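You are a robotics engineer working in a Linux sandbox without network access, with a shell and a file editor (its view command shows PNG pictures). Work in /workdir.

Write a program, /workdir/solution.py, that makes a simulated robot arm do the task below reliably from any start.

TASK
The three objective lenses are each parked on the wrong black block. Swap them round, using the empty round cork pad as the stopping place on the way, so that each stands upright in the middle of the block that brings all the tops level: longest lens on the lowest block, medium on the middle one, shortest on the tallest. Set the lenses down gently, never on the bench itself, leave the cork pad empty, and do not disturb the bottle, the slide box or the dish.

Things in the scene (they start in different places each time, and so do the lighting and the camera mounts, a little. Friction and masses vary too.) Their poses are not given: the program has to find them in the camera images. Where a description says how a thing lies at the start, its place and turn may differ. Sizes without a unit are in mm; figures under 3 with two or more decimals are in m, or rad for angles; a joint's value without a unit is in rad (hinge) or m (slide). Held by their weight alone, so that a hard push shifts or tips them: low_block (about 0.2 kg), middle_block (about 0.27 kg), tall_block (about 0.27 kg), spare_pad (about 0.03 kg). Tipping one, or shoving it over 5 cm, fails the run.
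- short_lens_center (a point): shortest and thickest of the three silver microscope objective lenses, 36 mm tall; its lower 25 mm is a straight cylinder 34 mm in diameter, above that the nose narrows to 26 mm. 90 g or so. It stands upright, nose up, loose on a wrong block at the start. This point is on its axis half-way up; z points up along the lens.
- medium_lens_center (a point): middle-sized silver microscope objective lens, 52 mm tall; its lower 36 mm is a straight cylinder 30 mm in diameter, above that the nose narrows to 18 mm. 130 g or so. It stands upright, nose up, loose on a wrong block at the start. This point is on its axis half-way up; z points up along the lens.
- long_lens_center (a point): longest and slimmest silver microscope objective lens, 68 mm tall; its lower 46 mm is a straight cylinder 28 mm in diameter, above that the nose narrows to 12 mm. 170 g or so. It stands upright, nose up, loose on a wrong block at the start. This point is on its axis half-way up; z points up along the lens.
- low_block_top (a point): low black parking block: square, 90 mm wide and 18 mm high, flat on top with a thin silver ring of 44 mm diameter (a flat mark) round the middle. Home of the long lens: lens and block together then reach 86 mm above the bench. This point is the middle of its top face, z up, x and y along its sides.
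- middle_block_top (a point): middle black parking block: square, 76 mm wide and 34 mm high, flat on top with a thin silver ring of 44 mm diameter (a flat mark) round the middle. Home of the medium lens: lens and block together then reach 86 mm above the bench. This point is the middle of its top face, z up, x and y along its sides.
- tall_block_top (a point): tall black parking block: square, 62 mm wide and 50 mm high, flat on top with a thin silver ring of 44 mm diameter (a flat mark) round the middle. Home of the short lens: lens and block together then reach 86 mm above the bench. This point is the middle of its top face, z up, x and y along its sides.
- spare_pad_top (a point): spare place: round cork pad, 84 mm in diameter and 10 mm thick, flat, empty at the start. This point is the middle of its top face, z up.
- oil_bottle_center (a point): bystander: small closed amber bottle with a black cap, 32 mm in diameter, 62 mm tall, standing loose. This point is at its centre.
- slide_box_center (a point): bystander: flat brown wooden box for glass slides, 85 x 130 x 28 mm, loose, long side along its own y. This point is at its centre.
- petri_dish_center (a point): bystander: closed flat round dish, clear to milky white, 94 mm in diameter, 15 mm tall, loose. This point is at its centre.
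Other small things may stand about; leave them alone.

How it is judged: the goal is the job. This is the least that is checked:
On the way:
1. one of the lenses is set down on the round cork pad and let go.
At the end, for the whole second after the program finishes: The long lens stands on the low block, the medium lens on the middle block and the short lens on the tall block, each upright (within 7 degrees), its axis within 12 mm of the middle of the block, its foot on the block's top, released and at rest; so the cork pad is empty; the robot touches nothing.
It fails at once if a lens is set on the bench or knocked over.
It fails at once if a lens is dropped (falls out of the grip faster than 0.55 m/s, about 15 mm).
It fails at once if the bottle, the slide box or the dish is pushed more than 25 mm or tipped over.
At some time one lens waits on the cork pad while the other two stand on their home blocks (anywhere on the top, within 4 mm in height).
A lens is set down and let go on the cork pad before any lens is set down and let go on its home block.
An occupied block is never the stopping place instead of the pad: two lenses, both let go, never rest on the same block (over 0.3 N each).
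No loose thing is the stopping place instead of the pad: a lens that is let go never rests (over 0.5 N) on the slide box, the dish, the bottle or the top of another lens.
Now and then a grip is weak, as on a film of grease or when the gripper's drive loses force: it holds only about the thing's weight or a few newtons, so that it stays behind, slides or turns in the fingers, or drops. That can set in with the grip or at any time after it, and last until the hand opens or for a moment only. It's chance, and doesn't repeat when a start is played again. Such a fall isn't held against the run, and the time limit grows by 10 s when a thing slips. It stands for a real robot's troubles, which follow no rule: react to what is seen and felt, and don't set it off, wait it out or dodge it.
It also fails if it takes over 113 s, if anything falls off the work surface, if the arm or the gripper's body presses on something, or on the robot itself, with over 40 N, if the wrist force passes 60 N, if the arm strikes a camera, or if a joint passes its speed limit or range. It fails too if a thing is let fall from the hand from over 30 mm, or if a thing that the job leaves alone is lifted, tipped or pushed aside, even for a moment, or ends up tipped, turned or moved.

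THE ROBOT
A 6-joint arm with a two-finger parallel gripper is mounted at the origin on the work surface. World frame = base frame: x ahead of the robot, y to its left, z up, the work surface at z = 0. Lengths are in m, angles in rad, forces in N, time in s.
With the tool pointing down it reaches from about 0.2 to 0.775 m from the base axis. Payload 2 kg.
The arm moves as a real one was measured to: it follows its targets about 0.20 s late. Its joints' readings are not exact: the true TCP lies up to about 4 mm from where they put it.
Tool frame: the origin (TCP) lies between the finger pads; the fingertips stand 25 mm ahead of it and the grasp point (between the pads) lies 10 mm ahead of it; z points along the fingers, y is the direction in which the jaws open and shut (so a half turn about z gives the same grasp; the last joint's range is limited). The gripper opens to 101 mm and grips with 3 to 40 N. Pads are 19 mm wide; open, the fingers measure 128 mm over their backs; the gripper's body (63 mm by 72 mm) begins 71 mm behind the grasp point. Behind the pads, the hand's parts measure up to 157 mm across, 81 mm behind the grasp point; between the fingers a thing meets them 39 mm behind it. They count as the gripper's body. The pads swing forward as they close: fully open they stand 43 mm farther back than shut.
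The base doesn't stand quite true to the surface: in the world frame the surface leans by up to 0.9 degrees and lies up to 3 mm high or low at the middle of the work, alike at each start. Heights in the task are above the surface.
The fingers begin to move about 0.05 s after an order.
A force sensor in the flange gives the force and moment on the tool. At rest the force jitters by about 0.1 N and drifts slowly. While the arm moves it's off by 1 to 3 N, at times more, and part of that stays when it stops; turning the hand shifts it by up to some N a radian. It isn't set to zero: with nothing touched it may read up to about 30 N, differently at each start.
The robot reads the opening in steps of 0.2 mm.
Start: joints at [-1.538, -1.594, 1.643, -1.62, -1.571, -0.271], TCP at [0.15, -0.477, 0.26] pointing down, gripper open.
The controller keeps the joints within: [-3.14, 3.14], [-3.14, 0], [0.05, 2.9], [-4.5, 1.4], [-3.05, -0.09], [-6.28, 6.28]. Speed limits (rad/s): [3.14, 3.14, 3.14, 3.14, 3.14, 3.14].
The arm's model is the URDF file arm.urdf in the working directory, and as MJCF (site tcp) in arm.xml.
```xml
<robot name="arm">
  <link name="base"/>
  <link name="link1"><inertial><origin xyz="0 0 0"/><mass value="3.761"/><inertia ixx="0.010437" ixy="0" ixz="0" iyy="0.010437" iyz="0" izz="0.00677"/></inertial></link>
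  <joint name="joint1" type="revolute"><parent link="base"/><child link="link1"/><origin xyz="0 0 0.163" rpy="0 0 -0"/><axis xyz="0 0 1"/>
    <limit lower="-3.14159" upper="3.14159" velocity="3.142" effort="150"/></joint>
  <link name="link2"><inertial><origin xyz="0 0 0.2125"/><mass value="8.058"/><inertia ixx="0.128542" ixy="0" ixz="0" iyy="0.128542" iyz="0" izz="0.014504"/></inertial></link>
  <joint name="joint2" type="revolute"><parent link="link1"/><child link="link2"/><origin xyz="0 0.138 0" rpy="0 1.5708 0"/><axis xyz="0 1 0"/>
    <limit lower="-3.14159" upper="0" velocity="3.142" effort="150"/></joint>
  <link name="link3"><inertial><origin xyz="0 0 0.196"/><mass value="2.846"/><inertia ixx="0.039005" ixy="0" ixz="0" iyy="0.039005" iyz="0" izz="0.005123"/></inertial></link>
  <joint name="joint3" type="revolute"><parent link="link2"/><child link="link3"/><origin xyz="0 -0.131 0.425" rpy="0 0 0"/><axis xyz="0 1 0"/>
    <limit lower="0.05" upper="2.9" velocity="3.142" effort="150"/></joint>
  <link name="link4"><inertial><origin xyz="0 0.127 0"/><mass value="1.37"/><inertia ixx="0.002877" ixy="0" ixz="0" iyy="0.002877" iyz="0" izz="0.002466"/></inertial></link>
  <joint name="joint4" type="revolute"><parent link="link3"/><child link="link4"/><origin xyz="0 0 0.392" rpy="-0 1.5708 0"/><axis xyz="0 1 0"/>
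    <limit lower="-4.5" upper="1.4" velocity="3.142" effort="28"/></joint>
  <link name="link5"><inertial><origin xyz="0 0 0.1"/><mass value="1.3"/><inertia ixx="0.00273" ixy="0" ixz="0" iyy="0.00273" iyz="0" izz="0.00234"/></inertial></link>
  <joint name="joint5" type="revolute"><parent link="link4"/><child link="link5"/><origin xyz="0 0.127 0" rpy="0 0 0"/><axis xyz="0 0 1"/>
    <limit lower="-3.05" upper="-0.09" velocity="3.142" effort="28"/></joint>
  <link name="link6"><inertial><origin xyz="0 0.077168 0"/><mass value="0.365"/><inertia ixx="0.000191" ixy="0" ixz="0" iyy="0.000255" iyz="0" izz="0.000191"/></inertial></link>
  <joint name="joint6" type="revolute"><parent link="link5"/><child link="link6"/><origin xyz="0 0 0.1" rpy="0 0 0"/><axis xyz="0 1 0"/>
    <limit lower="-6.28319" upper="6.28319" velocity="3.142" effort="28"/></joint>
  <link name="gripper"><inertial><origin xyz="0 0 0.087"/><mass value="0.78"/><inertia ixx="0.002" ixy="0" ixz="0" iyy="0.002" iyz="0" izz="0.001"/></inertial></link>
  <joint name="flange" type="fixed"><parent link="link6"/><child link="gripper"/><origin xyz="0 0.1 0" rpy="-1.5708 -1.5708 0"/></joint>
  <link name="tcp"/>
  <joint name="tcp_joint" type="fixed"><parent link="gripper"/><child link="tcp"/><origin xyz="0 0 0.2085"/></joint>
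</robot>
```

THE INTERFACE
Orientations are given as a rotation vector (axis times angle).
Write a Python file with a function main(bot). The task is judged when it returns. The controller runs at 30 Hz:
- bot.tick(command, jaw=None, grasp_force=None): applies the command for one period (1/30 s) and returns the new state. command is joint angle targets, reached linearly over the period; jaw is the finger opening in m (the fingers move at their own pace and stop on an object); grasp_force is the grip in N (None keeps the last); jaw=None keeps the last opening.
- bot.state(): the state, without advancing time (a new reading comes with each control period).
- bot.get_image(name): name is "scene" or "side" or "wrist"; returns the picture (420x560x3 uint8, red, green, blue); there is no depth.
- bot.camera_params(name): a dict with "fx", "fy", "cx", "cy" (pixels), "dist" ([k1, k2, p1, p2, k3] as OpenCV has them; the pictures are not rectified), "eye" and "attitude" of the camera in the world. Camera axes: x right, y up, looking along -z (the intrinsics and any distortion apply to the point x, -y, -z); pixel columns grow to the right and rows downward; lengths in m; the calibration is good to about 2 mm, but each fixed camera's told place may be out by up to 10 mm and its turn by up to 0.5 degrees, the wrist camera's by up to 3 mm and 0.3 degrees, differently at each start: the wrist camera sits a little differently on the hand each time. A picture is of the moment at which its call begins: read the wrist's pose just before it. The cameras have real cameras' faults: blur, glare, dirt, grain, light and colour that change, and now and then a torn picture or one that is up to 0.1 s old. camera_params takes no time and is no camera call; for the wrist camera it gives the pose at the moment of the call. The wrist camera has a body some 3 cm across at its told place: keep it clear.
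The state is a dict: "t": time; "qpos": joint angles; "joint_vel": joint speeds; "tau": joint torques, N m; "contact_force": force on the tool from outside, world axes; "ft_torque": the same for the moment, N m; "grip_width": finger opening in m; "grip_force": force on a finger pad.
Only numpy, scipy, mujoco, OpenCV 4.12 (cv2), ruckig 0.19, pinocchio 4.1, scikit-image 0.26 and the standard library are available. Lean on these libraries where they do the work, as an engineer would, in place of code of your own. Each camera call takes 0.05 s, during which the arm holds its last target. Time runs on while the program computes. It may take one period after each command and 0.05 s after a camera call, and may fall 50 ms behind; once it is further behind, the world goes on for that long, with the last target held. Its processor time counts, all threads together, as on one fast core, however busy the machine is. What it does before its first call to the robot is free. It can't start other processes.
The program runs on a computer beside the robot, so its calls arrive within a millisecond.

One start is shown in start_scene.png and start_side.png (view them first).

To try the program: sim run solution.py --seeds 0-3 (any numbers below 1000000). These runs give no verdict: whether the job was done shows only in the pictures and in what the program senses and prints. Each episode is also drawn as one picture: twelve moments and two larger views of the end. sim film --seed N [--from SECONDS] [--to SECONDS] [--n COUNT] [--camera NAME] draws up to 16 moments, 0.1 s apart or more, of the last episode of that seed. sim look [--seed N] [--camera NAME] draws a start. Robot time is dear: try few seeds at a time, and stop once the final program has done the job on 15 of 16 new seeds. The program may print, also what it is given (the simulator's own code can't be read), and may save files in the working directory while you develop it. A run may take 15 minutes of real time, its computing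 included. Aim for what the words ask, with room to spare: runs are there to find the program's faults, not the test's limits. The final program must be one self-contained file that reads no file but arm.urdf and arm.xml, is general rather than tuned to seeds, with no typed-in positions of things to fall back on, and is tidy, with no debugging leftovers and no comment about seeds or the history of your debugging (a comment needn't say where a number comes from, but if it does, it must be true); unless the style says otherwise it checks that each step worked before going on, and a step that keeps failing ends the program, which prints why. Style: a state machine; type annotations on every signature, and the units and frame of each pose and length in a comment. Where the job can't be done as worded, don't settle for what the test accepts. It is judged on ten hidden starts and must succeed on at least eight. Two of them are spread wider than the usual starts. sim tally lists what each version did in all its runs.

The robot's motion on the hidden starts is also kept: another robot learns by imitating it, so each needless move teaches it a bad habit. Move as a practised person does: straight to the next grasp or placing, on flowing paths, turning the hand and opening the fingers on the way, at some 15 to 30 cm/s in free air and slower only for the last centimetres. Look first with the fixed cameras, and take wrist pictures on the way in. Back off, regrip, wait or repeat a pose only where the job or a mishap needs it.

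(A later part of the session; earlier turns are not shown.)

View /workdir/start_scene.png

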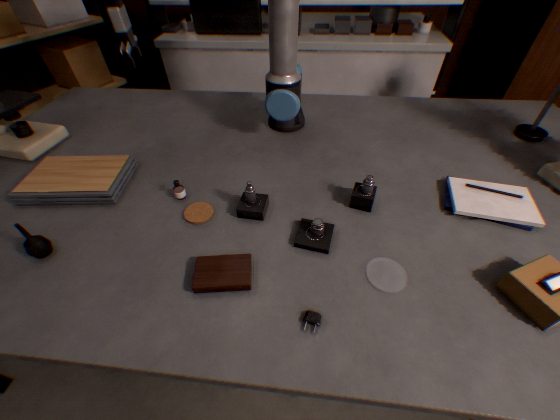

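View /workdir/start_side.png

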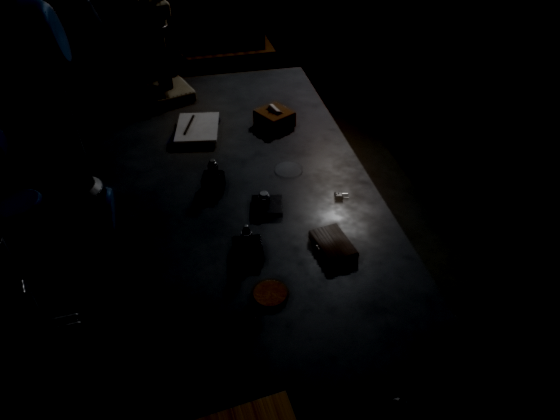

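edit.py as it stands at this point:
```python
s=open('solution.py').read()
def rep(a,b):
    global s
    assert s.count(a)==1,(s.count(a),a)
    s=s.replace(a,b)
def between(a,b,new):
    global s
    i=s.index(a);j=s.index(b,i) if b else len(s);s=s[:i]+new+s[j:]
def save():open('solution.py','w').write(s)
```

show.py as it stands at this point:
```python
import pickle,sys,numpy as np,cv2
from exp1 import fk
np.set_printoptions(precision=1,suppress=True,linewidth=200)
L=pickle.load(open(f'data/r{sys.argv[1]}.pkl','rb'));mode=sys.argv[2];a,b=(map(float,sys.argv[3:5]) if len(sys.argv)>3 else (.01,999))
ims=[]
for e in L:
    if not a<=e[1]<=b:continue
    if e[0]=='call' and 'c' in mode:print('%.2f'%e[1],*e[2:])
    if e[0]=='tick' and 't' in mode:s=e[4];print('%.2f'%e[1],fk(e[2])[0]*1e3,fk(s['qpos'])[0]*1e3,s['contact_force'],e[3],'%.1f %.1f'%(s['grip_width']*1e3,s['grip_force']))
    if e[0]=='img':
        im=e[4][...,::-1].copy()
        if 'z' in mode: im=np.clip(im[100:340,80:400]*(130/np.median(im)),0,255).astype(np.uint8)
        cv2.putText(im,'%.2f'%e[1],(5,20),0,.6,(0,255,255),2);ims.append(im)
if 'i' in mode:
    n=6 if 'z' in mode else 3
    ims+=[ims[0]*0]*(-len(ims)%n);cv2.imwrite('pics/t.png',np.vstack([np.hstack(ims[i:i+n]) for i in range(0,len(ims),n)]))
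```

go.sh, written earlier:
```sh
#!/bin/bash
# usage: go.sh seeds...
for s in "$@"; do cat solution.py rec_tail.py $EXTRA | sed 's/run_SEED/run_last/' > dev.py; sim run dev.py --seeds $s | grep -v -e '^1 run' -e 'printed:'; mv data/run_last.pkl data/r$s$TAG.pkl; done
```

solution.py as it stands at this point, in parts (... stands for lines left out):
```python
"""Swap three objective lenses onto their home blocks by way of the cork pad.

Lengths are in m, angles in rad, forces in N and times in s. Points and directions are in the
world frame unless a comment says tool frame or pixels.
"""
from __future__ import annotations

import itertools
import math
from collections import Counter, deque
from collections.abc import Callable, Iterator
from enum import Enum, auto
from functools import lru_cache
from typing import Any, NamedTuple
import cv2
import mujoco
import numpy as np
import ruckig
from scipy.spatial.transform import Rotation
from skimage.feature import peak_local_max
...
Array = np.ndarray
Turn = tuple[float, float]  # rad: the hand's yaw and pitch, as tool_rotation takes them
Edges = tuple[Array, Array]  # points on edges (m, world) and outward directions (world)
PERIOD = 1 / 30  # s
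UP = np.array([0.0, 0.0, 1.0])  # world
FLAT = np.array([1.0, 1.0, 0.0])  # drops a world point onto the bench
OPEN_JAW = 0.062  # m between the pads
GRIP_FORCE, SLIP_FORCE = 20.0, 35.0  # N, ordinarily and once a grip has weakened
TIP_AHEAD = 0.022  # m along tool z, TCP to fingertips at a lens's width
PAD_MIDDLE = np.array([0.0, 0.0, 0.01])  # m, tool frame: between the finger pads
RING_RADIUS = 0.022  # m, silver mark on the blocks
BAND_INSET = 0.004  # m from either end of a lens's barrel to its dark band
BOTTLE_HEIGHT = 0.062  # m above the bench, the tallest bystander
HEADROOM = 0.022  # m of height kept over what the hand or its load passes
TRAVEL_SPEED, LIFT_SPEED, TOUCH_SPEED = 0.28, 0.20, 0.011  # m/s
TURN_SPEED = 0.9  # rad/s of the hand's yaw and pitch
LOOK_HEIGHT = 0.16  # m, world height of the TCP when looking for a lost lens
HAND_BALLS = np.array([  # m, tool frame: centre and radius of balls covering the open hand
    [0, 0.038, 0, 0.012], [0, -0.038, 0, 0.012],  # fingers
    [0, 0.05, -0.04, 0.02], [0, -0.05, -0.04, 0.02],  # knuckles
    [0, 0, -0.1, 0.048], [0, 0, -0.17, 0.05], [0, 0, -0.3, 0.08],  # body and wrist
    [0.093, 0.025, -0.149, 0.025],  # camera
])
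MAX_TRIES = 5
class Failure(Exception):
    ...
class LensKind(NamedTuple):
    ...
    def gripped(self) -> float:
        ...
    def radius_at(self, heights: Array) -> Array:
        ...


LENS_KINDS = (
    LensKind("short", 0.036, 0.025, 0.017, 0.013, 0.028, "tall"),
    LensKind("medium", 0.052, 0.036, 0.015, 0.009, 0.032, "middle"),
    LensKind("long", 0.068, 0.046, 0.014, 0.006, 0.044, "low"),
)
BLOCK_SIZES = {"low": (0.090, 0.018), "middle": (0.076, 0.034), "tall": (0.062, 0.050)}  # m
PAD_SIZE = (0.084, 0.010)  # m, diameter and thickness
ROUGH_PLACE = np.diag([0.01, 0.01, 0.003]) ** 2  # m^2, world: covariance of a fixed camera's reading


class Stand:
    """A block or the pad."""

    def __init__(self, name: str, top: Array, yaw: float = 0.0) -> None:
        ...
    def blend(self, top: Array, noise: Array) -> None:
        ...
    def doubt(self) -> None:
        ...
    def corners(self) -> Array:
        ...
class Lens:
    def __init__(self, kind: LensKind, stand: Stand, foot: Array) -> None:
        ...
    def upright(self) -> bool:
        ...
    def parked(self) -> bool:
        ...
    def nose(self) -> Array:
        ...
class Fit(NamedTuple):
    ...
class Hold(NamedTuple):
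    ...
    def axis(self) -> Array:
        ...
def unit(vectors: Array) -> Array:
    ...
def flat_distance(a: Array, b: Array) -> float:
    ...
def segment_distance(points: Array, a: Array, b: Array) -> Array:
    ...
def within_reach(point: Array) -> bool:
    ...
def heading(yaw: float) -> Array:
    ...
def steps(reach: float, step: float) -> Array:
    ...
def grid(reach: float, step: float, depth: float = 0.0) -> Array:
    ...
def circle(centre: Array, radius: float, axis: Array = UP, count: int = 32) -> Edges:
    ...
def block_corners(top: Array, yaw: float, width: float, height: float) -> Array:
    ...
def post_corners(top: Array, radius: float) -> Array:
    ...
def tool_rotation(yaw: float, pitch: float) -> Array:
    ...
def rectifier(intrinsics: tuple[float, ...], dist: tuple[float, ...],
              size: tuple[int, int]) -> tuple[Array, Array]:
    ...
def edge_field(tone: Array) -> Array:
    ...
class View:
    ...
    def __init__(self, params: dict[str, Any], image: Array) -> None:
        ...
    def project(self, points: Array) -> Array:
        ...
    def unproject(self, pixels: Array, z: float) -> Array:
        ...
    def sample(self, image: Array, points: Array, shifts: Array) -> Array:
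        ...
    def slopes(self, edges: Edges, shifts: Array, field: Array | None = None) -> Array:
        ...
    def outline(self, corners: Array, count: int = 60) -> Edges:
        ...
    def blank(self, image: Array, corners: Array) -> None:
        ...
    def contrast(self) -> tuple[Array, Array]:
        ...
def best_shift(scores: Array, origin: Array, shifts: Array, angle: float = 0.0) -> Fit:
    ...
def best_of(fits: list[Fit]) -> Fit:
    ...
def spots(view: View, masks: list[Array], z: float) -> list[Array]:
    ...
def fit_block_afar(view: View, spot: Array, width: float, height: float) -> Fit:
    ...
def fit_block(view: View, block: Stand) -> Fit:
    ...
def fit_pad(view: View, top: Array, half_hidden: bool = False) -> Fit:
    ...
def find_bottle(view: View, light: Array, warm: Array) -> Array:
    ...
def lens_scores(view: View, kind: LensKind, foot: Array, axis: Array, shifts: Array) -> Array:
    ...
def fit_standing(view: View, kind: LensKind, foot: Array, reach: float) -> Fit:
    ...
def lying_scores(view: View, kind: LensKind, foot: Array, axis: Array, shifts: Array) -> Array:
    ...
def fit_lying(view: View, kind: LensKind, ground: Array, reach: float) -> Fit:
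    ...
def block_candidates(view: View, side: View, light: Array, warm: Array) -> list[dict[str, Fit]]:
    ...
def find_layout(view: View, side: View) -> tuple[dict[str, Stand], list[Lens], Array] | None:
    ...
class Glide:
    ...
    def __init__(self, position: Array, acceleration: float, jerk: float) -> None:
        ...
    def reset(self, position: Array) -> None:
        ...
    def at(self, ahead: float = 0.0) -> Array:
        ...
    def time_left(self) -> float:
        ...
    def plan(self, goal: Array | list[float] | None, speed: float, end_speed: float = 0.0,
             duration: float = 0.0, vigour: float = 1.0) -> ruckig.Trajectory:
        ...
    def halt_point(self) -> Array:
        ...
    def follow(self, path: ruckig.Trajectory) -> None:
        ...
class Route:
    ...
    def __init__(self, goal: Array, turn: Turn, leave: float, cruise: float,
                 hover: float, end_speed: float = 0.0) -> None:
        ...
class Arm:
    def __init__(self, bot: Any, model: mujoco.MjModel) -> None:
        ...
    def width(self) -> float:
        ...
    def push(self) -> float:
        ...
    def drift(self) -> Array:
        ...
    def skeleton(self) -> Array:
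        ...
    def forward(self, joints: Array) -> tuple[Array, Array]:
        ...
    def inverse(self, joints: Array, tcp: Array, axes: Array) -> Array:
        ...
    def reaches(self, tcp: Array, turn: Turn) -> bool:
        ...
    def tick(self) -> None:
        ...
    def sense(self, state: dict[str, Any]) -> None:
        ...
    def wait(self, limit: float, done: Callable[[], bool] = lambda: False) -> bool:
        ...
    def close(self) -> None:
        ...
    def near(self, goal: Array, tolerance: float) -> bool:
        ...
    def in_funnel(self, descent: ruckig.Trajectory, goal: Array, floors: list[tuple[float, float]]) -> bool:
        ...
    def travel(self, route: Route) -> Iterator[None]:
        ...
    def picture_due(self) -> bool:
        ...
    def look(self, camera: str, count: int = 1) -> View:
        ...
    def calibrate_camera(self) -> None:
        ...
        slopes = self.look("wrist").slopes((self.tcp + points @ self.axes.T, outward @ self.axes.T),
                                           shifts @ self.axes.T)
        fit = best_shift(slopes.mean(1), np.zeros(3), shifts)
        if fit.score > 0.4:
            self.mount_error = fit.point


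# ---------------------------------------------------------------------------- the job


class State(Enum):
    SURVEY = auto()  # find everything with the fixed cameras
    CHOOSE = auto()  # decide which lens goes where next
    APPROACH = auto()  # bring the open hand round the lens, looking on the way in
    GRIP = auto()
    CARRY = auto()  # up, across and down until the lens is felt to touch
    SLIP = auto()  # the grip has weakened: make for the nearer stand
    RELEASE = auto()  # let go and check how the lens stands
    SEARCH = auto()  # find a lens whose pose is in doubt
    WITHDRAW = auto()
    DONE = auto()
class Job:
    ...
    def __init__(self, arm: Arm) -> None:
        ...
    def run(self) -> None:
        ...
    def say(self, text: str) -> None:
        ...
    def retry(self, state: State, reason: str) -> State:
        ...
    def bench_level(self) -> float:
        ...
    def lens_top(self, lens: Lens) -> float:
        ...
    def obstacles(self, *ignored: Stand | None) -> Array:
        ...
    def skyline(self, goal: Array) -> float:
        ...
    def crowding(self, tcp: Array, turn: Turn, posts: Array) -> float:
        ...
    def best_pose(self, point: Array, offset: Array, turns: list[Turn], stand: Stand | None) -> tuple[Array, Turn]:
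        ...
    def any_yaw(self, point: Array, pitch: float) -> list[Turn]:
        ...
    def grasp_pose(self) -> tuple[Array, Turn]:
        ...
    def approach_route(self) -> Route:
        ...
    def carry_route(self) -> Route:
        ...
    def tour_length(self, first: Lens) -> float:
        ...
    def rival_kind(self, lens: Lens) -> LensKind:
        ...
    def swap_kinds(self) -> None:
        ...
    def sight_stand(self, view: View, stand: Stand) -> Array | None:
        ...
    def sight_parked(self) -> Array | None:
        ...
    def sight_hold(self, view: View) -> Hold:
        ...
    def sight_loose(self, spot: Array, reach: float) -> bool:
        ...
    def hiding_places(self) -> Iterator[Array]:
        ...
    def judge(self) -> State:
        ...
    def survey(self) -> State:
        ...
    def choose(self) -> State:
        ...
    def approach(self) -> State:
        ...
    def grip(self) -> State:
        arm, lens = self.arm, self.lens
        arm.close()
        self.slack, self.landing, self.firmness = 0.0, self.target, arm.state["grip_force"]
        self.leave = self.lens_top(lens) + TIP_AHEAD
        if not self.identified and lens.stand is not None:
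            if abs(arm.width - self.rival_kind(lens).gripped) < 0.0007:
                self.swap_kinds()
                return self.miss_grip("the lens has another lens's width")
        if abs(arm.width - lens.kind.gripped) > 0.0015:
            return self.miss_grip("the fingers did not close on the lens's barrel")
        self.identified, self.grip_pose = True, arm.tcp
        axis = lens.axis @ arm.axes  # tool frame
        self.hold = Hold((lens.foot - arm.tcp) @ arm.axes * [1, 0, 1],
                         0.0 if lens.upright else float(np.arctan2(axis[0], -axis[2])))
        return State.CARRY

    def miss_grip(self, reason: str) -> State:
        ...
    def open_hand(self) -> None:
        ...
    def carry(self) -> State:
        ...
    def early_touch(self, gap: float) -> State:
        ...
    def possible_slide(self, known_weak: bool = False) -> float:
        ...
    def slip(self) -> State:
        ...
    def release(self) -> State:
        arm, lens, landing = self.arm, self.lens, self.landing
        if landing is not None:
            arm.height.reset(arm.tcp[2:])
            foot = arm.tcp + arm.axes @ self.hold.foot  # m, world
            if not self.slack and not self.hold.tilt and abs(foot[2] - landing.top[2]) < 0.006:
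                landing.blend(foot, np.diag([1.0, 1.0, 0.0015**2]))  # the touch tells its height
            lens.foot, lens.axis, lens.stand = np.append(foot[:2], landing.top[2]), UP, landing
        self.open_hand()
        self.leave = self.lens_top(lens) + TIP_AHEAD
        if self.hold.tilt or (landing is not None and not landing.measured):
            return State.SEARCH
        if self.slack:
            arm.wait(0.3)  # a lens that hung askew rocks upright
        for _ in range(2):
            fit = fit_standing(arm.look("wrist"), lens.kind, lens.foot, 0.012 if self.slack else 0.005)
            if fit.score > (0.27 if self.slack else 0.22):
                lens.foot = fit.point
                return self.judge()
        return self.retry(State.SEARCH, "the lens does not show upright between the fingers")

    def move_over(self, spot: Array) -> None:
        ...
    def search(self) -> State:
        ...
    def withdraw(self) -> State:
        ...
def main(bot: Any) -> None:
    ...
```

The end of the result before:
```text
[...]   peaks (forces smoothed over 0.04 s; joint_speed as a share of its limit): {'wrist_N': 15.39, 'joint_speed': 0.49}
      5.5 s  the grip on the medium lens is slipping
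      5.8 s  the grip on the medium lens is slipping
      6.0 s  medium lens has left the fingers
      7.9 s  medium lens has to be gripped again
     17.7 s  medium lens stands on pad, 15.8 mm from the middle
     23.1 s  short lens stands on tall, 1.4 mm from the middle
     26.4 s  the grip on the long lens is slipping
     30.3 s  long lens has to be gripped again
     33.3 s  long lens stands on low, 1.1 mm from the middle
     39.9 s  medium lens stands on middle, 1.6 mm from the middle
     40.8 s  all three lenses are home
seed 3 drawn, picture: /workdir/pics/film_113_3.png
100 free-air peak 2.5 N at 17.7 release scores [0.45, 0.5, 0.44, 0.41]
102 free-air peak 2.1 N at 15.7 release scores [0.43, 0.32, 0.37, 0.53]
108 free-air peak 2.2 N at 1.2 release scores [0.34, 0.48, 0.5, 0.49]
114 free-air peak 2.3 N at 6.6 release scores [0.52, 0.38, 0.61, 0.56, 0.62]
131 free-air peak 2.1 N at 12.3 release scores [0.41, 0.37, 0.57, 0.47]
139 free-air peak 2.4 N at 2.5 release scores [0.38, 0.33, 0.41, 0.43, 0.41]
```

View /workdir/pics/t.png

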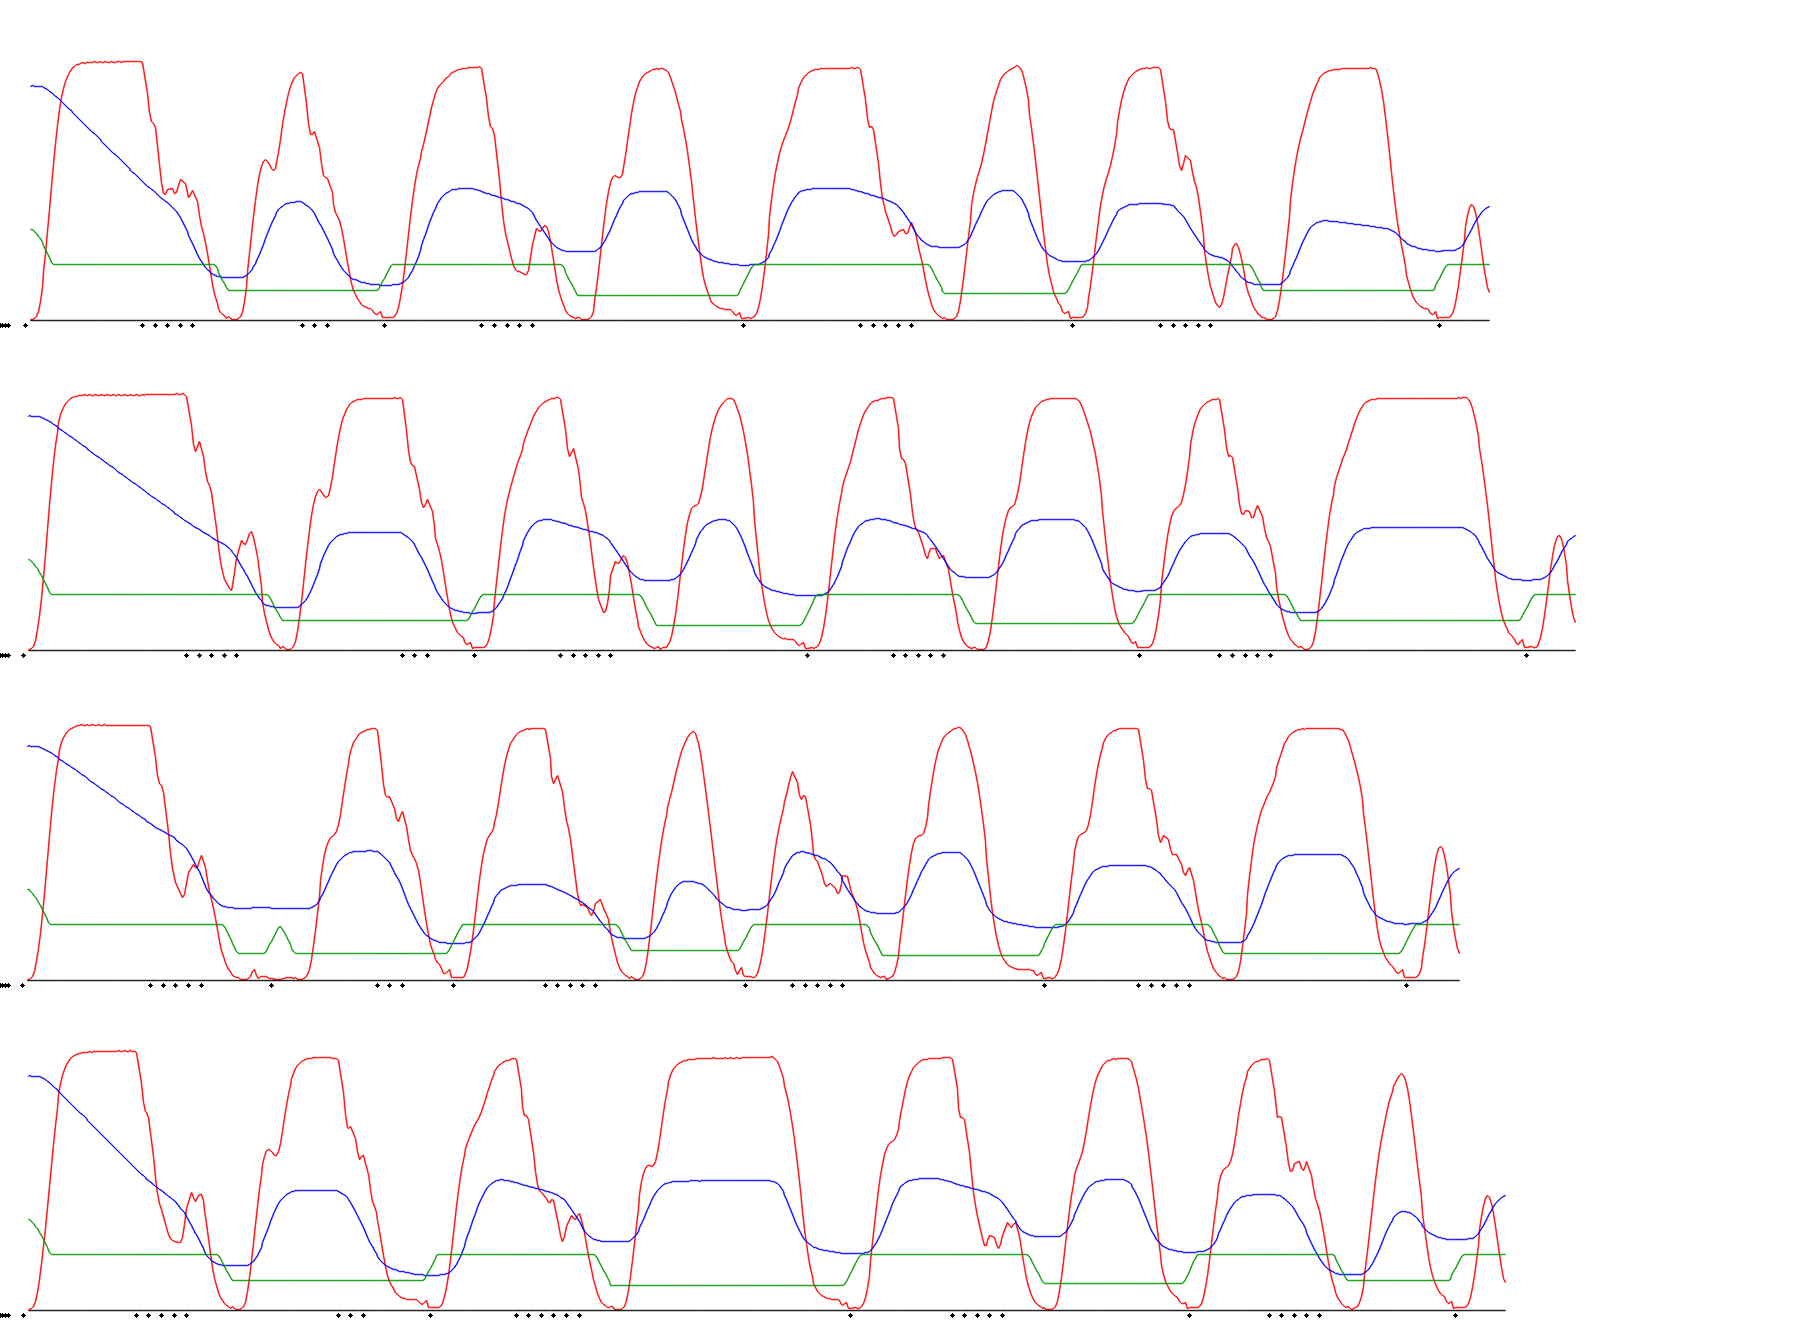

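```bash
cd /workdir; python - <<'E'
from edit import *
rep("0.012 if self.slack else 0.005)","0.012 if self.slack else 0.008)")
rep('''        if not self.identified and lens.stand is not None:
            if abs(arm.width - self.rival_kind(lens).gripped) < 0.0007:
                self.swap_kinds()
                return self.miss_grip("the lens has another lens's width")
''','''        if not self.identified and lens.parked and abs(arm.width - self.rival_kind(lens).gripped) < 0.0007:
            self.swap_kinds()
            return self.miss_grip("the lens has another lens's width")
''')
rep('''by way of the cork pad.

''','''by way of the cork pad.

The fixed cameras give the layout, the wrist camera refines it on the way in, and the force
sensor ends each setting down. Things are found by matching their known edges to the pictures.
Job is the state machine; State lists its steps.

''')
rep('"tall": (0.062, 0.050)}  # m\n','"tall": (0.062, 0.050)}  # m, width and height\n')
rep("# ---------------------------------------------------------------------------- the job","# ---------------------------------------------------------------------------- the job")
save()
import ast,re
src=open('solution.py').read();t=ast.parse(src)
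for n in ast.walk(t):
    if isinstance(n,ast.FunctionDef):
        if n.returns is None or any(a.annotation is None and a.arg!='self' for a in n.args.args):print('unannotated',n.name)
        if len(re.findall(r'\b'+n.name+r'\b',src))<2:print('unused',n.name)
for c in set(re.findall(r'\b[A-Z_]{3,}\b',src)):
    if len(re.findall(r'\b'+c+r'\b',src))<2:print('unused',c)
E
grep -n -i -e 'print(' -e seed -e debug solution.py; awk 'length>120' solution.py; sed -n 1,60p solution.py; md5sum solution.py; sim run solution.py --seeds 5000-5007 --film
```

```text
unused main
unused ZYX
unused MORPH_CLOSE
unused BORDER_REPLICATE
764:        print(f"{self.arm.state['t']:5.1f} s  {text}")
"""Swap three objective lenses onto their home blocks by way of the cork pad.

The fixed cameras give the layout, the wrist camera refines it on the way in, and the force
sensor ends each setting down. Things are found by matching their known edges to the pictures.
Job is the state machine; State lists its steps.

Lengths are in m, angles in rad, forces in N and times in s. Points and directions are in the
world frame unless a comment says tool frame or pixels.
"""
from __future__ import annotations

import itertools
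import math
from collections import Counter, deque
from collections.abc import Callable, Iterator
from enum import Enum, auto
from functools import lru_cache
from typing import Any, NamedTuple

import cv2
import mujoco
import numpy as np
import ruckig
from scipy.spatial.transform import Rotation
from skimage.feature import peak_local_max

cv2.setNumThreads(1)
Array = np.ndarray
Turn = tuple[float, float]  # rad: the hand's yaw and pitch, as tool_rotation takes them
Edges = tuple[Array, Array]  # points on edges (m, world) and outward directions (world)

PERIOD = 1 / 30  # s
UP = np.array([0.0, 0.0, 1.0])  # world
FLAT = np.array([1.0, 1.0, 0.0])  # drops a world point onto the bench
OPEN_JAW = 0.062  # m between the pads
GRIP_FORCE, SLIP_FORCE = 20.0, 35.0  # N, ordinarily and once a grip has weakened
TIP_AHEAD = 0.022  # m along tool z, TCP to fingertips at a lens's width
PAD_MIDDLE = np.array([0.0, 0.0, 0.01])  # m, tool frame: between the finger pads
RING_RADIUS = 0.022  # m, silver mark on the blocks
BAND_INSET = 0.004  # m from either end of a lens's barrel to its dark band
BOTTLE_HEIGHT = 0.062  # m above the bench, the tallest bystander
HEADROOM = 0.022  # m of height kept over what the hand or its load passes
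TRAVEL_SPEED, LIFT_SPEED, TOUCH_SPEED = 0.28, 0.20, 0.011  # m/s
TURN_SPEED = 0.9  # rad/s of the hand's yaw and pitch
LOOK_HEIGHT = 0.16  # m, world height of the TCP when looking for a lost lens
HAND_BALLS = np.array([  # m, tool frame: centre and radius of balls covering the open hand
    [0, 0.038, 0, 0.012], [0, -0.038, 0, 0.012],  # fingers
    [0, 0.05, -0.04, 0.02], [0, -0.05, -0.04, 0.02],  # knuckles
    [0, 0, -0.1, 0.048], [0, 0, -0.17, 0.05], [0, 0, -0.3, 0.08],  # body and wrist
    [0.093, 0.025, -0.149, 0.025],  # camera
])
MAX_TRIES = 5


class Failure(Exception):
    """A step cannot be done; the message says why."""


class LensKind(NamedTuple):
    name: str
4b813435705c9d893c1757f564502933  solution.py
seed 5000: ran (27.98 s, 0.27 s of it while the program computed)
  peaks (forces smoothed over 0.04 s; joint_speed as a share of its limit): {'wrist_N': 12.84, 'joint_speed': 0.22}
  printed:
      3.6 s  the grip on the medium lens is slipping
      4.0 s  medium lens has to be gripped again
      7.9 s  medium lens stands on pad, 0.5 mm from the middle
     12.9 s  short lens stands on tall, 0.9 mm from the middle
     20.2 s  long lens stands on low, 0.5 mm from the middle
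     25.8 s  medium lens stands on middle, 1.7 mm from the middle
     26.7 s  all three lenses are home
seed 5001: ran (24.72 s, 0.21 s of it while the program computed)
  peaks (forces smoothed over 0.04 s; joint_speed as a share of its limit): {'wrist_N': 14.07, 'joint_speed': 0.2}
  printed:
      6.8 s  short lens stands on pad, 0.9 mm from the middle
     12.8 s  long lens stands on low, 0.9 mm from the middle
     18.0 s  medium lens stands on middle, 0.5 mm from the middle
     22.6 s  short lens stands on tall, 1.3 mm from the middle
     23.4 s  all three lenses are home
seed 5002: ran (24.62 s, 0.32 s of it while the program computed)
  peaks (forces smoothed over 0.04 s; joint_speed as a share of its limit): {'wrist_N': 15.01, 'joint_speed': 0.23}
  printed:
      7.0 s  long lens stands on pad, 0.4 mm from the middle
     12.0 s  medium lens stands on middle, 2.5 mm from the middle
     17.3 s  short lens stands on tall, 1.2 mm from the middle
     22.4 s  long lens stands on low, 0.1 mm from the middle
     23.3 s  all three lenses are home
seed 5003: ran (25.32 s, 0.27 s of it while the program computed)
  peaks (forces smoothed over 0.04 s; joint_speed as a share of its limit): {'wrist_N': 11.74, 'joint_speed': 0.2}
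  printed:
      7.1 s  short lens stands on pad, 1.2 mm from the middle
     12.3 s  long lens stands on low, 0.6 mm from the middle
     18.3 s  medium lens stands on middle, 0.8 mm from the middle
     23.2 s  short lens stands on tall, 5.1 mm from the middle
     24.0 s  all three lenses are home
seed 5004: ran (24.45 s, 0.18 s of it while the program computed)
  peaks (forces smoothed over 0.04 s; joint_speed as a share of its limit): {'wrist_N': 10.68, 'joint_speed': 0.22}
  printed:
      7.3 s  short lens stands on pad, 1.8 mm from the middle
     12.6 s  long lens stands on low, 1.2 mm from the middle
     17.3 s  medium lens stands on middle, 1.2 mm from the middle
     22.3 s  short lens stands on tall, 2.0 mm from the middle
     23.1 s  all three lenses are home
seed 5005: ran (28.07 s, 0.26 s of it while the program computed)
  peaks (forces smoothed over 0.04 s; joint_speed as a share of its limit): {'wrist_N': 14.28, 'joint_speed': 0.21}
  printed:
      7.4 s  medium lens stands on pad, 4.1 mm from the middle
     14.8 s  short lens stands on tall, 0.3 mm from the middle
     20.6 s  long lens stands on low, 2.0 mm from the middle
     25.9 s  medium lens stands on middle, 4.2 mm from the middle
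     26.8 s  all three lenses are home
seed 5006: ran (25.49 s, 0.16 s of it while the program computed)
  peaks (forces smoothed over 0.04 s; joint_speed as a share of its limit): {'wrist_N': 11.49, 'joint_speed': 0.2}
  printed:
      7.2 s  medium lens stands on pad, 1.2 mm from the middle
     11.7 s  short lens stands on tall, 1.3 mm from the middle
     17.1 s  long lens stands on low, 0.9 mm from the middle
     23.3 s  medium lens stands on middle, 2.4 mm from the middle
     24.2 s  all three lenses are home
seed 5007: ran (27.39 s, 0.19 s of it while the program computed)
  peaks (forces smoothed over 0.04 s; joint_speed as a share of its limit): {'wrist_N': 12.54, 'joint_speed': 0.21}
  printed:
      6.7 s  short lens stands on pad, 2.0 mm from the middle
     12.6 s  long lens stands on low, 1.1 mm from the middle
     17.3 s  medium lens stands on middle, 1.0 mm from the middle
     21.9 s  short lens has to be gripped again
     22.9 s  the grip on the short lens is slipping
     23.3 s  short lens has to be gripped again
     25.2 s  short lens stands on tall, 0.9 mm from the middle
     26.1 s  all three lenses are home
seed 5000 drawn, picture: /workdir/pics/film_121_5000.png
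seed 5001 drawn, picture: /workdir/pics/film_121_5001.png
seed 5002 drawn, picture: /workdir/pics/film_121_5002.png
seed 5003 drawn, picture: /workdir/pics/film_121_5003.png
seed 5004 drawn, picture: /workdir/pics/film_121_5004.png
seed 5005 drawn, picture: /workdir/pics/film_121_5005.png
seed 5006 drawn, picture: /workdir/pics/film_121_5006.png
seed 5007 drawn, picture: /workdir/pics/film_121_5007.png
8 run
```

```bash
cd /workdir; sim film --seed 5007 --from 18.3 --to 22.3 --n 16 --camera wrist; ./go.sh 5007 5003 5005 | grep -v -e drawn -e peaks; for s in 5007 5003 5005; do echo == $s; python show.py $s c | grep -v -e choose -e carry -e 'grip \[' | sed 's/fit_//' | paste - - | cut -c1-150; done; cp $(ls -t pics/part_*5007* | head -1) pics/t.png
```

View /workdir/pics/t.png

```text
picture: /workdir/pics/part_1_5007.png
seed 5007: ran (24.89 s, 0.23 s of it while the program computed)
      6.8 s  short lens stands on pad, 2.7 mm from the middle
     12.8 s  long lens stands on low, 0.6 mm from the middle
     17.4 s  medium lens stands on middle, 0.8 mm from the middle
     22.7 s  short lens stands on tall, 0.3 mm from the middle
     23.6 s  all three lenses are home
seed 5003: ran (27.69 s, 0.24 s of it while the program computed)
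      4.1 s  the grip on the short lens is slipping
      4.5 s  short lens has to be gripped again
      8.0 s  short lens stands on pad, 1.5 mm from the middle
     11.1 s  the grip on the long lens is slipping
     11.5 s  long lens has to be gripped again
     14.3 s  long lens stands on low, 0.2 mm from the middle
     20.3 s  medium lens stands on middle, 0.7 mm from the middle
     25.5 s  short lens stands on tall, 1.0 mm from the middle
     26.4 s  all three lenses are home
seed 5005: ran (28.18 s, 0.25 s of it while the program computed)
      7.5 s  medium lens stands on pad, 0.6 mm from the middle
     14.3 s  short lens stands on tall, 1.0 mm from the middle
     20.3 s  long lens stands on low, 1.4 mm from the middle
     26.0 s  medium lens stands on middle, 3.2 mm from the middle
     26.9 s  all three lenses are home
== 5007
2.01 block ['low'] [0.52, [486.7, -218.8, 27.0], 0.07]	2.01 standing ['short'] [0.38, [476.7, -214.8, 27.0], 0.0]
2.01 standing ['medium'] [0.23, [481.5, -214.8, 27.0], 0.0]	2.23 block ['low'] [0.59, [496.3, -208.8, 21.2], 0.09]
2.23 standing ['short'] [0.41, [488.7, -201.2, 21.2], 0.0]	2.23 standing ['medium'] [0.27, [486.3, -202.0, 21.2], 0.0]
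2.44 block ['low'] [0.75, [493.2, -210.0, 15.1], 0.07]	2.44 standing ['short'] [0.37, [480.0, -206.0, 15.1], 0.0]
2.44 standing ['medium'] [0.29, [480.8, -203.6, 15.1], 0.0]	2.66 block ['low'] [0.86, [498.9, -206.1, 10.8], 0.07]
2.66 standing ['short'] [0.41, [486.9, -202.1, 10.8], 0.0]	2.66 standing ['medium'] [0.26, [486.9, -199.7, 10.8], 0.0]
2.88 block ['low'] [1.02, [494.9, -209.5, 20.7], 0.07]	2.88 standing ['short'] [0.44, [482.9, -204.3, 20.7], 0.0]
2.88 standing ['medium'] [0.31, [488.5, -210.3, 20.7], 0.0]	3.23 approach [] State.GRIP
5.29 pad [] [0.51, [640.8, 98.8, 9.6], 0.0]	5.51 pad [] [0.59, [646.5, 109.6, 9.6], 0.0]
5.72 pad [] [0.66, [646.9, 108.2, 9.6], 0.0]	6.84 standing ['short'] [0.39, [648.9, 108.2, 8.1], 0.0]
6.84 release [] State.CHOOSE	7.83 block ['middle'] [0.47, [502.2, 166.1, 29.5], 0.38]
8.04 block ['middle'] [0.61, [504.2, 166.8, 33.2], 0.45]	8.04 standing ['long'] [0.31, [503.0, 169.2, 33.2], 0.0]
8.26 block ['middle'] [0.78, [499.5, 168.6, 32.3], 0.4]	8.26 standing ['long'] [0.43, [492.3, 173.0, 32.3], 0.0]
8.47 block ['middle'] [1.01, [497.3, 169.5, 29.5], 0.4]	8.47 standing ['long'] [0.33, [489.7, 173.9, 29.5], 0.0]
8.69 block ['middle'] [1.01, [499.4, 168.8, 31.0], 0.38]	8.69 standing ['long'] [0.46, [492.2, 173.2, 31.0], 0.0]
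9.28 approach [] State.GRIP	12.78 standing ['long'] [0.39, [495.8, -209.1, 17.1], 0.0]
12.78 release [] State.CHOOSE	13.79 block ['tall'] [0.59, [489.2, -24.7, 47.0], 0.17]
13.79 standing ['medium'] [0.27, [484.4, -21.1, 47.0], 0.0]	14.01 block ['tall'] [0.63, [486.6, -7.2, 48.6], 0.21]
14.01 standing ['medium'] [0.28, [482.2, -2.4, 48.6], 0.0]	14.22 block ['tall'] [0.76, [487.6, -9.4, 47.8], 0.21]
14.22 standing ['medium'] [0.23, [496.4, -12.2, 47.8], 0.0]	14.44 block ['tall'] [0.75, [489.1, -18.4, 48.7], 0.17]
14.44 standing ['medium'] [0.27, [484.3, -12.8, 48.7], 0.0]	14.66 block ['tall'] [0.89, [489.5, -15.9, 52.1], 0.17]
14.66 standing ['medium'] [0.33, [485.5, -12.3, 52.1], 0.0]	14.94 approach [] State.GRIP
17.41 standing ['medium'] [0.47, [499.2, 169.7, 31.9], 0.0]	17.41 release [] State.CHOOSE
18.26 pad [] [0.24, [650.6, 105.8, 8.1], 0.0]	18.48 pad [] [0.56, [655.6, 102.8, 8.1], 0.0]
18.48 standing ['short'] [0.35, [659.2, 103.2, 8.1], 0.0]	18.69 pad [] [0.61, [654.3, 103.8, 8.1], 0.0]
18.69 standing ['short'] [0.35, [658.6, 104.6, 8.1], 0.0]	18.91 pad [] [0.64, [643.5, 107.9, 8.1], 0.0]
18.91 standing ['short'] [0.34, [647.0, 109.5, 8.1], 0.0]	19.12 pad [] [0.62, [648.5, 106.5, 8.1], 0.0]
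19.12 standing ['short'] [0.3, [657.6, 107.7, 8.1], 0.0]	19.34 pad [] [0.62, [644.8, 107.5, 8.1], 0.0]
19.34 standing ['short'] [0.37, [647.5, 108.3, 8.1], 0.0]	19.56 pad [] [0.54, [646.2, 106.7, 8.1], 0.0]
19.56 standing ['short'] [0.32, [656.5, 105.9, 8.1], 0.0]	19.77 pad [] [0.58, [645.6, 106.9, 8.1], 0.0]
19.77 standing ['short'] [0.39, [649.1, 108.5, 8.1], 0.0]	19.99 pad [] [0.55, [645.8, 106.9, 8.1], 0.0]
19.99 standing ['short'] [0.36, [648.9, 108.1, 8.1], 0.0]	20.24 approach [] State.GRIP
22.74 standing ['short'] [0.42, [488.9, -15.3, 48.6], 0.0]	22.74 release [] State.CHOOSE
23.59 withdraw [] State.DONE	
== 5003
2.29 block ['low'] [0.5, [524.0, -128.1, 18.8], -0.19]	2.51 block ['low'] [0.51, [525.7, -127.2, 19.5], -0.22]
2.51 standing ['short'] [0.5, [520.9, -131.6, 19.5], 0.0]	2.51 standing ['medium'] [0.35, [520.9, -137.2, 19.5], 0.0]
2.73 block ['low'] [0.59, [531.1, -123.3, 20.4], -0.19]	2.73 standing ['short'] [0.55, [526.3, -127.7, 20.4], 0.0]
2.73 standing ['medium'] [0.35, [531.5, -130.1, 20.4], 0.0]	2.94 block ['low'] [0.85, [532.4, -123.0, 19.7], -0.21]
2.94 standing ['short'] [0.62, [528.0, -127.4, 19.7], 0.0]	2.94 standing ['medium'] [0.33, [532.8, -129.0, 19.7], 0.0]
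3.16 block ['low'] [0.8, [531.6, -121.8, 19.8], -0.23]	3.16 standing ['short'] [0.58, [526.8, -126.2, 19.8], 0.0]
3.16 standing ['medium'] [0.35, [532.4, -128.2, 19.8], 0.0]	3.64 approach [] State.GRIP
4.31 slip [] State.RELEASE	4.47 standing ['short'] [0.52, [528.4, -126.6, 19.0], 0.0]
4.47 release [] State.APPROACH	4.56 approach [] State.GRIP
6.42 pad [] [0.61, [647.1, 158.5, 11.0], 0.0]	6.64 pad [] [0.69, [649.4, 154.9, 11.0], 0.0]
6.86 pad [] [0.66, [644.8, 144.8, 11.0], 0.0]	8.01 standing ['short'] [0.39, [646.9, 147.7, 9.8], 0.0]
8.01 release [] State.CHOOSE	8.96 block ['middle'] [0.47, [517.4, 29.2, 30.3], 0.14]
9.18 block ['middle'] [0.59, [514.4, 25.1, 31.8], 0.19]	9.18 standing ['long'] [0.18, [511.2, 4.7, 31.8], 0.0]
9.39 block ['middle'] [0.65, [515.1, 25.6, 31.9], 0.15]	9.39 standing ['long'] [0.46, [505.5, 25.2, 31.9], 0.0]
9.61 block ['middle'] [0.8, [506.1, 18.5, 31.3], 0.14]	9.61 standing ['long'] [0.49, [497.7, 18.5, 31.3], 0.0]
9.82 block ['middle'] [0.84, [513.0, 21.6, 33.8], 0.14]	9.82 standing ['long'] [0.52, [504.2, 21.2, 33.8], 0.0]
10.04 block ['middle'] [0.91, [509.2, 19.4, 29.8], 0.16]	10.04 standing ['long'] [0.48, [500.0, 19.0, 29.8], 0.0]
10.49 approach [] State.GRIP	11.36 slip [] State.RELEASE
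11.53 standing ['long'] [0.36, [501.2, 19.6, 31.8], 0.0]	11.53 release [] State.APPROACH
11.61 approach [] State.GRIP	14.31 standing ['long'] [0.48, [531.9, -121.7, 17.1], 0.0]
14.31 release [] State.CHOOSE	16.19 block ['tall'] [0.62, [388.8, 291.5, 50.8], 0.11]
16.19 standing ['medium'] [0.32, [386.8, 287.9, 50.8], 0.0]	16.41 block ['tall'] [0.61, [387.7, 294.5, 50.2], 0.04]
16.41 standing ['medium'] [0.38, [384.5, 293.7, 50.2], 0.0]	16.62 block ['tall'] [0.68, [381.7, 304.3, 44.2], 0.04]
16.62 standing ['medium'] [0.42, [378.9, 299.9, 44.2], 0.0]	16.84 block ['tall'] [0.71, [375.7, 311.0, 41.9], 0.0]
16.84 standing ['medium'] [0.46, [373.3, 306.2, 41.9], 0.0]	17.06 block ['tall'] [0.89, [384.7, 302.3, 51.3], 0.0]
17.06 standing ['medium'] [0.45, [383.5, 296.7, 51.3], 0.0]	17.41 approach [] State.GRIP
20.34 standing ['medium'] [0.42, [510.2, 20.1, 32.3], 0.0]	20.34 release [] State.CHOOSE
21.26 pad [] [0.33, [637.4, 142.2, 9.8], 0.0]	21.26 standing ['short'] [0.36, [639.3, 142.6, 9.8], 0.0]
21.48 pad [] [0.65, [647.5, 151.4, 9.8], 0.0]	21.48 standing ['short'] [0.45, [648.7, 153.1, 9.8], 0.0]
21.69 pad [] [0.67, [642.6, 145.9, 9.8], 0.0]	21.69 standing ['short'] [0.38, [643.4, 147.1, 9.8], 0.0]
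21.91 pad [] [0.69, [643.8, 146.7, 9.8], 0.0]	21.91 standing ['short'] [0.23, [650.6, 147.1, 9.8], 0.0]
22.12 pad [] [0.59, [647.5, 148.2, 9.8], 0.0]	22.12 standing ['short'] [0.26, [656.2, 149.0, 9.8], 0.0]
22.34 pad [] [0.64, [645.1, 147.9, 9.8], 0.0]	22.34 standing ['short'] [0.39, [645.8, 147.9, 9.8], 0.0]
22.56 pad [] [0.58, [645.6, 147.5, 9.8], 0.0]	22.56 standing ['short'] [0.4, [645.9, 147.9, 9.8], 0.0]
22.88 approach [] State.GRIP	25.54 standing ['short'] [0.47, [384.5, 303.3, 48.8], 0.0]
25.54 release [] State.CHOOSE	26.39 withdraw [] State.DONE
== 5005
2.30 block ['tall'] [0.71, [626.4, -285.2, 54.5], 0.2]	2.30 standing ['medium'] [0.43, [621.6, -280.4, 54.5], 0.0]
2.30 standing ['long'] [0.32, [618.8, -286.0, 54.5], 0.0]	2.52 block ['tall'] [0.75, [628.3, -284.3, 53.3], 0.2]
2.52 standing ['medium'] [0.49, [623.5, -279.1, 53.3], 0.0]	2.52 standing ['long'] [0.37, [623.5, -284.3, 53.3], 0.0]
2.73 block ['tall'] [0.8, [640.3, -277.0, 42.7], 0.21]	2.73 standing ['medium'] [0.48, [633.9, -270.6, 42.7], 0.0]
2.73 standing ['long'] [0.36, [637.9, -274.2, 42.7], 0.0]	2.95 block ['tall'] [0.75, [633.3, -283.8, 55.4], 0.18]
2.95 standing ['medium'] [0.51, [628.1, -279.0, 55.4], 0.0]	2.95 standing ['long'] [0.43, [632.1, -282.6, 55.4], 0.0]
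3.17 block ['tall'] [0.84, [636.5, -280.8, 46.3], 0.18]	3.17 standing ['medium'] [0.56, [631.3, -275.6, 46.3], 0.0]
3.17 standing ['long'] [0.42, [635.7, -279.2, 46.3], 0.0]	3.48 approach [] State.GRIP
5.75 pad [] [0.63, [688.9, 127.7, 9.1], 0.0]	5.97 pad [] [0.68, [690.5, 137.6, 9.1], 0.0]
6.18 pad [] [0.76, [692.3, 140.0, 9.1], 0.0]	7.47 standing ['medium'] [0.31, [691.7, 138.3, 6.9], 0.0]
7.47 release [] State.CHOOSE	9.05 block ['low'] [0.5, [347.8, 274.4, 9.0], 0.11]
9.27 block ['low'] [0.75, [358.2, 273.4, 15.0], 0.1]	9.27 standing ['short'] [0.24, [380.2, 272.6, 15.0], 0.0]
9.48 block ['low'] [0.81, [361.2, 274.3, 18.1], 0.09]	9.48 standing ['short'] [0.44, [355.6, 273.9, 18.1], 0.0]
9.70 block ['low'] [0.85, [366.3, 271.3, 16.2], 0.09]	9.70 standing ['short'] [0.53, [359.9, 270.9, 16.2], 0.0]
9.92 block ['low'] [0.88, [365.0, 273.0, 16.2], 0.09]	9.92 standing ['short'] [0.59, [359.0, 272.6, 16.2], 0.0]
10.23 approach [] State.GRIP	14.27 standing ['short'] [0.52, [636.4, -280.6, 50.9], 0.0]
14.27 release [] State.CHOOSE	15.35 block ['middle'] [0.46, [501.7, -76.3, 31.8], -0.41]
15.57 block ['middle'] [0.59, [505.2, -79.0, 34.0], -0.36]	15.57 standing ['long'] [0.29, [502.4, -51.8, 34.0], 0.0]
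15.78 block ['middle'] [0.73, [507.5, -80.2, 35.5], -0.36]	15.78 standing ['long'] [0.49, [509.5, -74.2, 35.5], 0.0]
16.00 block ['middle'] [0.76, [506.1, -78.4, 33.8], -0.33]	16.00 standing ['long'] [0.51, [508.1, -72.4, 33.8], 0.0]
16.22 block ['middle'] [0.84, [503.9, -73.5, 32.7], -0.38]	16.22 standing ['long'] [0.53, [505.9, -68.3, 32.7], 0.0]
16.90 approach [] State.GRIP	20.30 standing ['long'] [0.48, [365.8, 273.8, 15.8], 0.0]
20.30 release [] State.CHOOSE	21.88 pad [] [0.33, [684.8, 140.9, 6.9], 0.0]
21.88 standing ['medium'] [0.31, [684.4, 143.3, 6.9], 0.0]	22.10 pad [] [0.66, [693.6, 135.4, 6.9], 0.0]
22.10 standing ['medium'] [0.38, [695.6, 136.2, 6.9], 0.0]	22.32 pad [] [0.69, [687.6, 138.5, 6.9], 0.0]
22.32 standing ['medium'] [0.37, [690.0, 141.7, 6.9], 0.0]	22.53 pad [] [0.67, [688.3, 137.9, 6.9], 0.0]
22.53 standing ['medium'] [0.21, [697.9, 141.9, 6.9], 0.0]	22.75 pad [] [0.65, [689.5, 137.1, 6.9], 0.0]
22.75 standing ['medium'] [0.35, [688.7, 138.7, 6.9], 0.0]	23.07 approach [] State.GRIP
25.97 standing ['medium'] [0.44, [506.9, -73.5, 32.3], 0.0]	25.97 release [] State.CHOOSE
26.88 withdraw [] State.DONE
```

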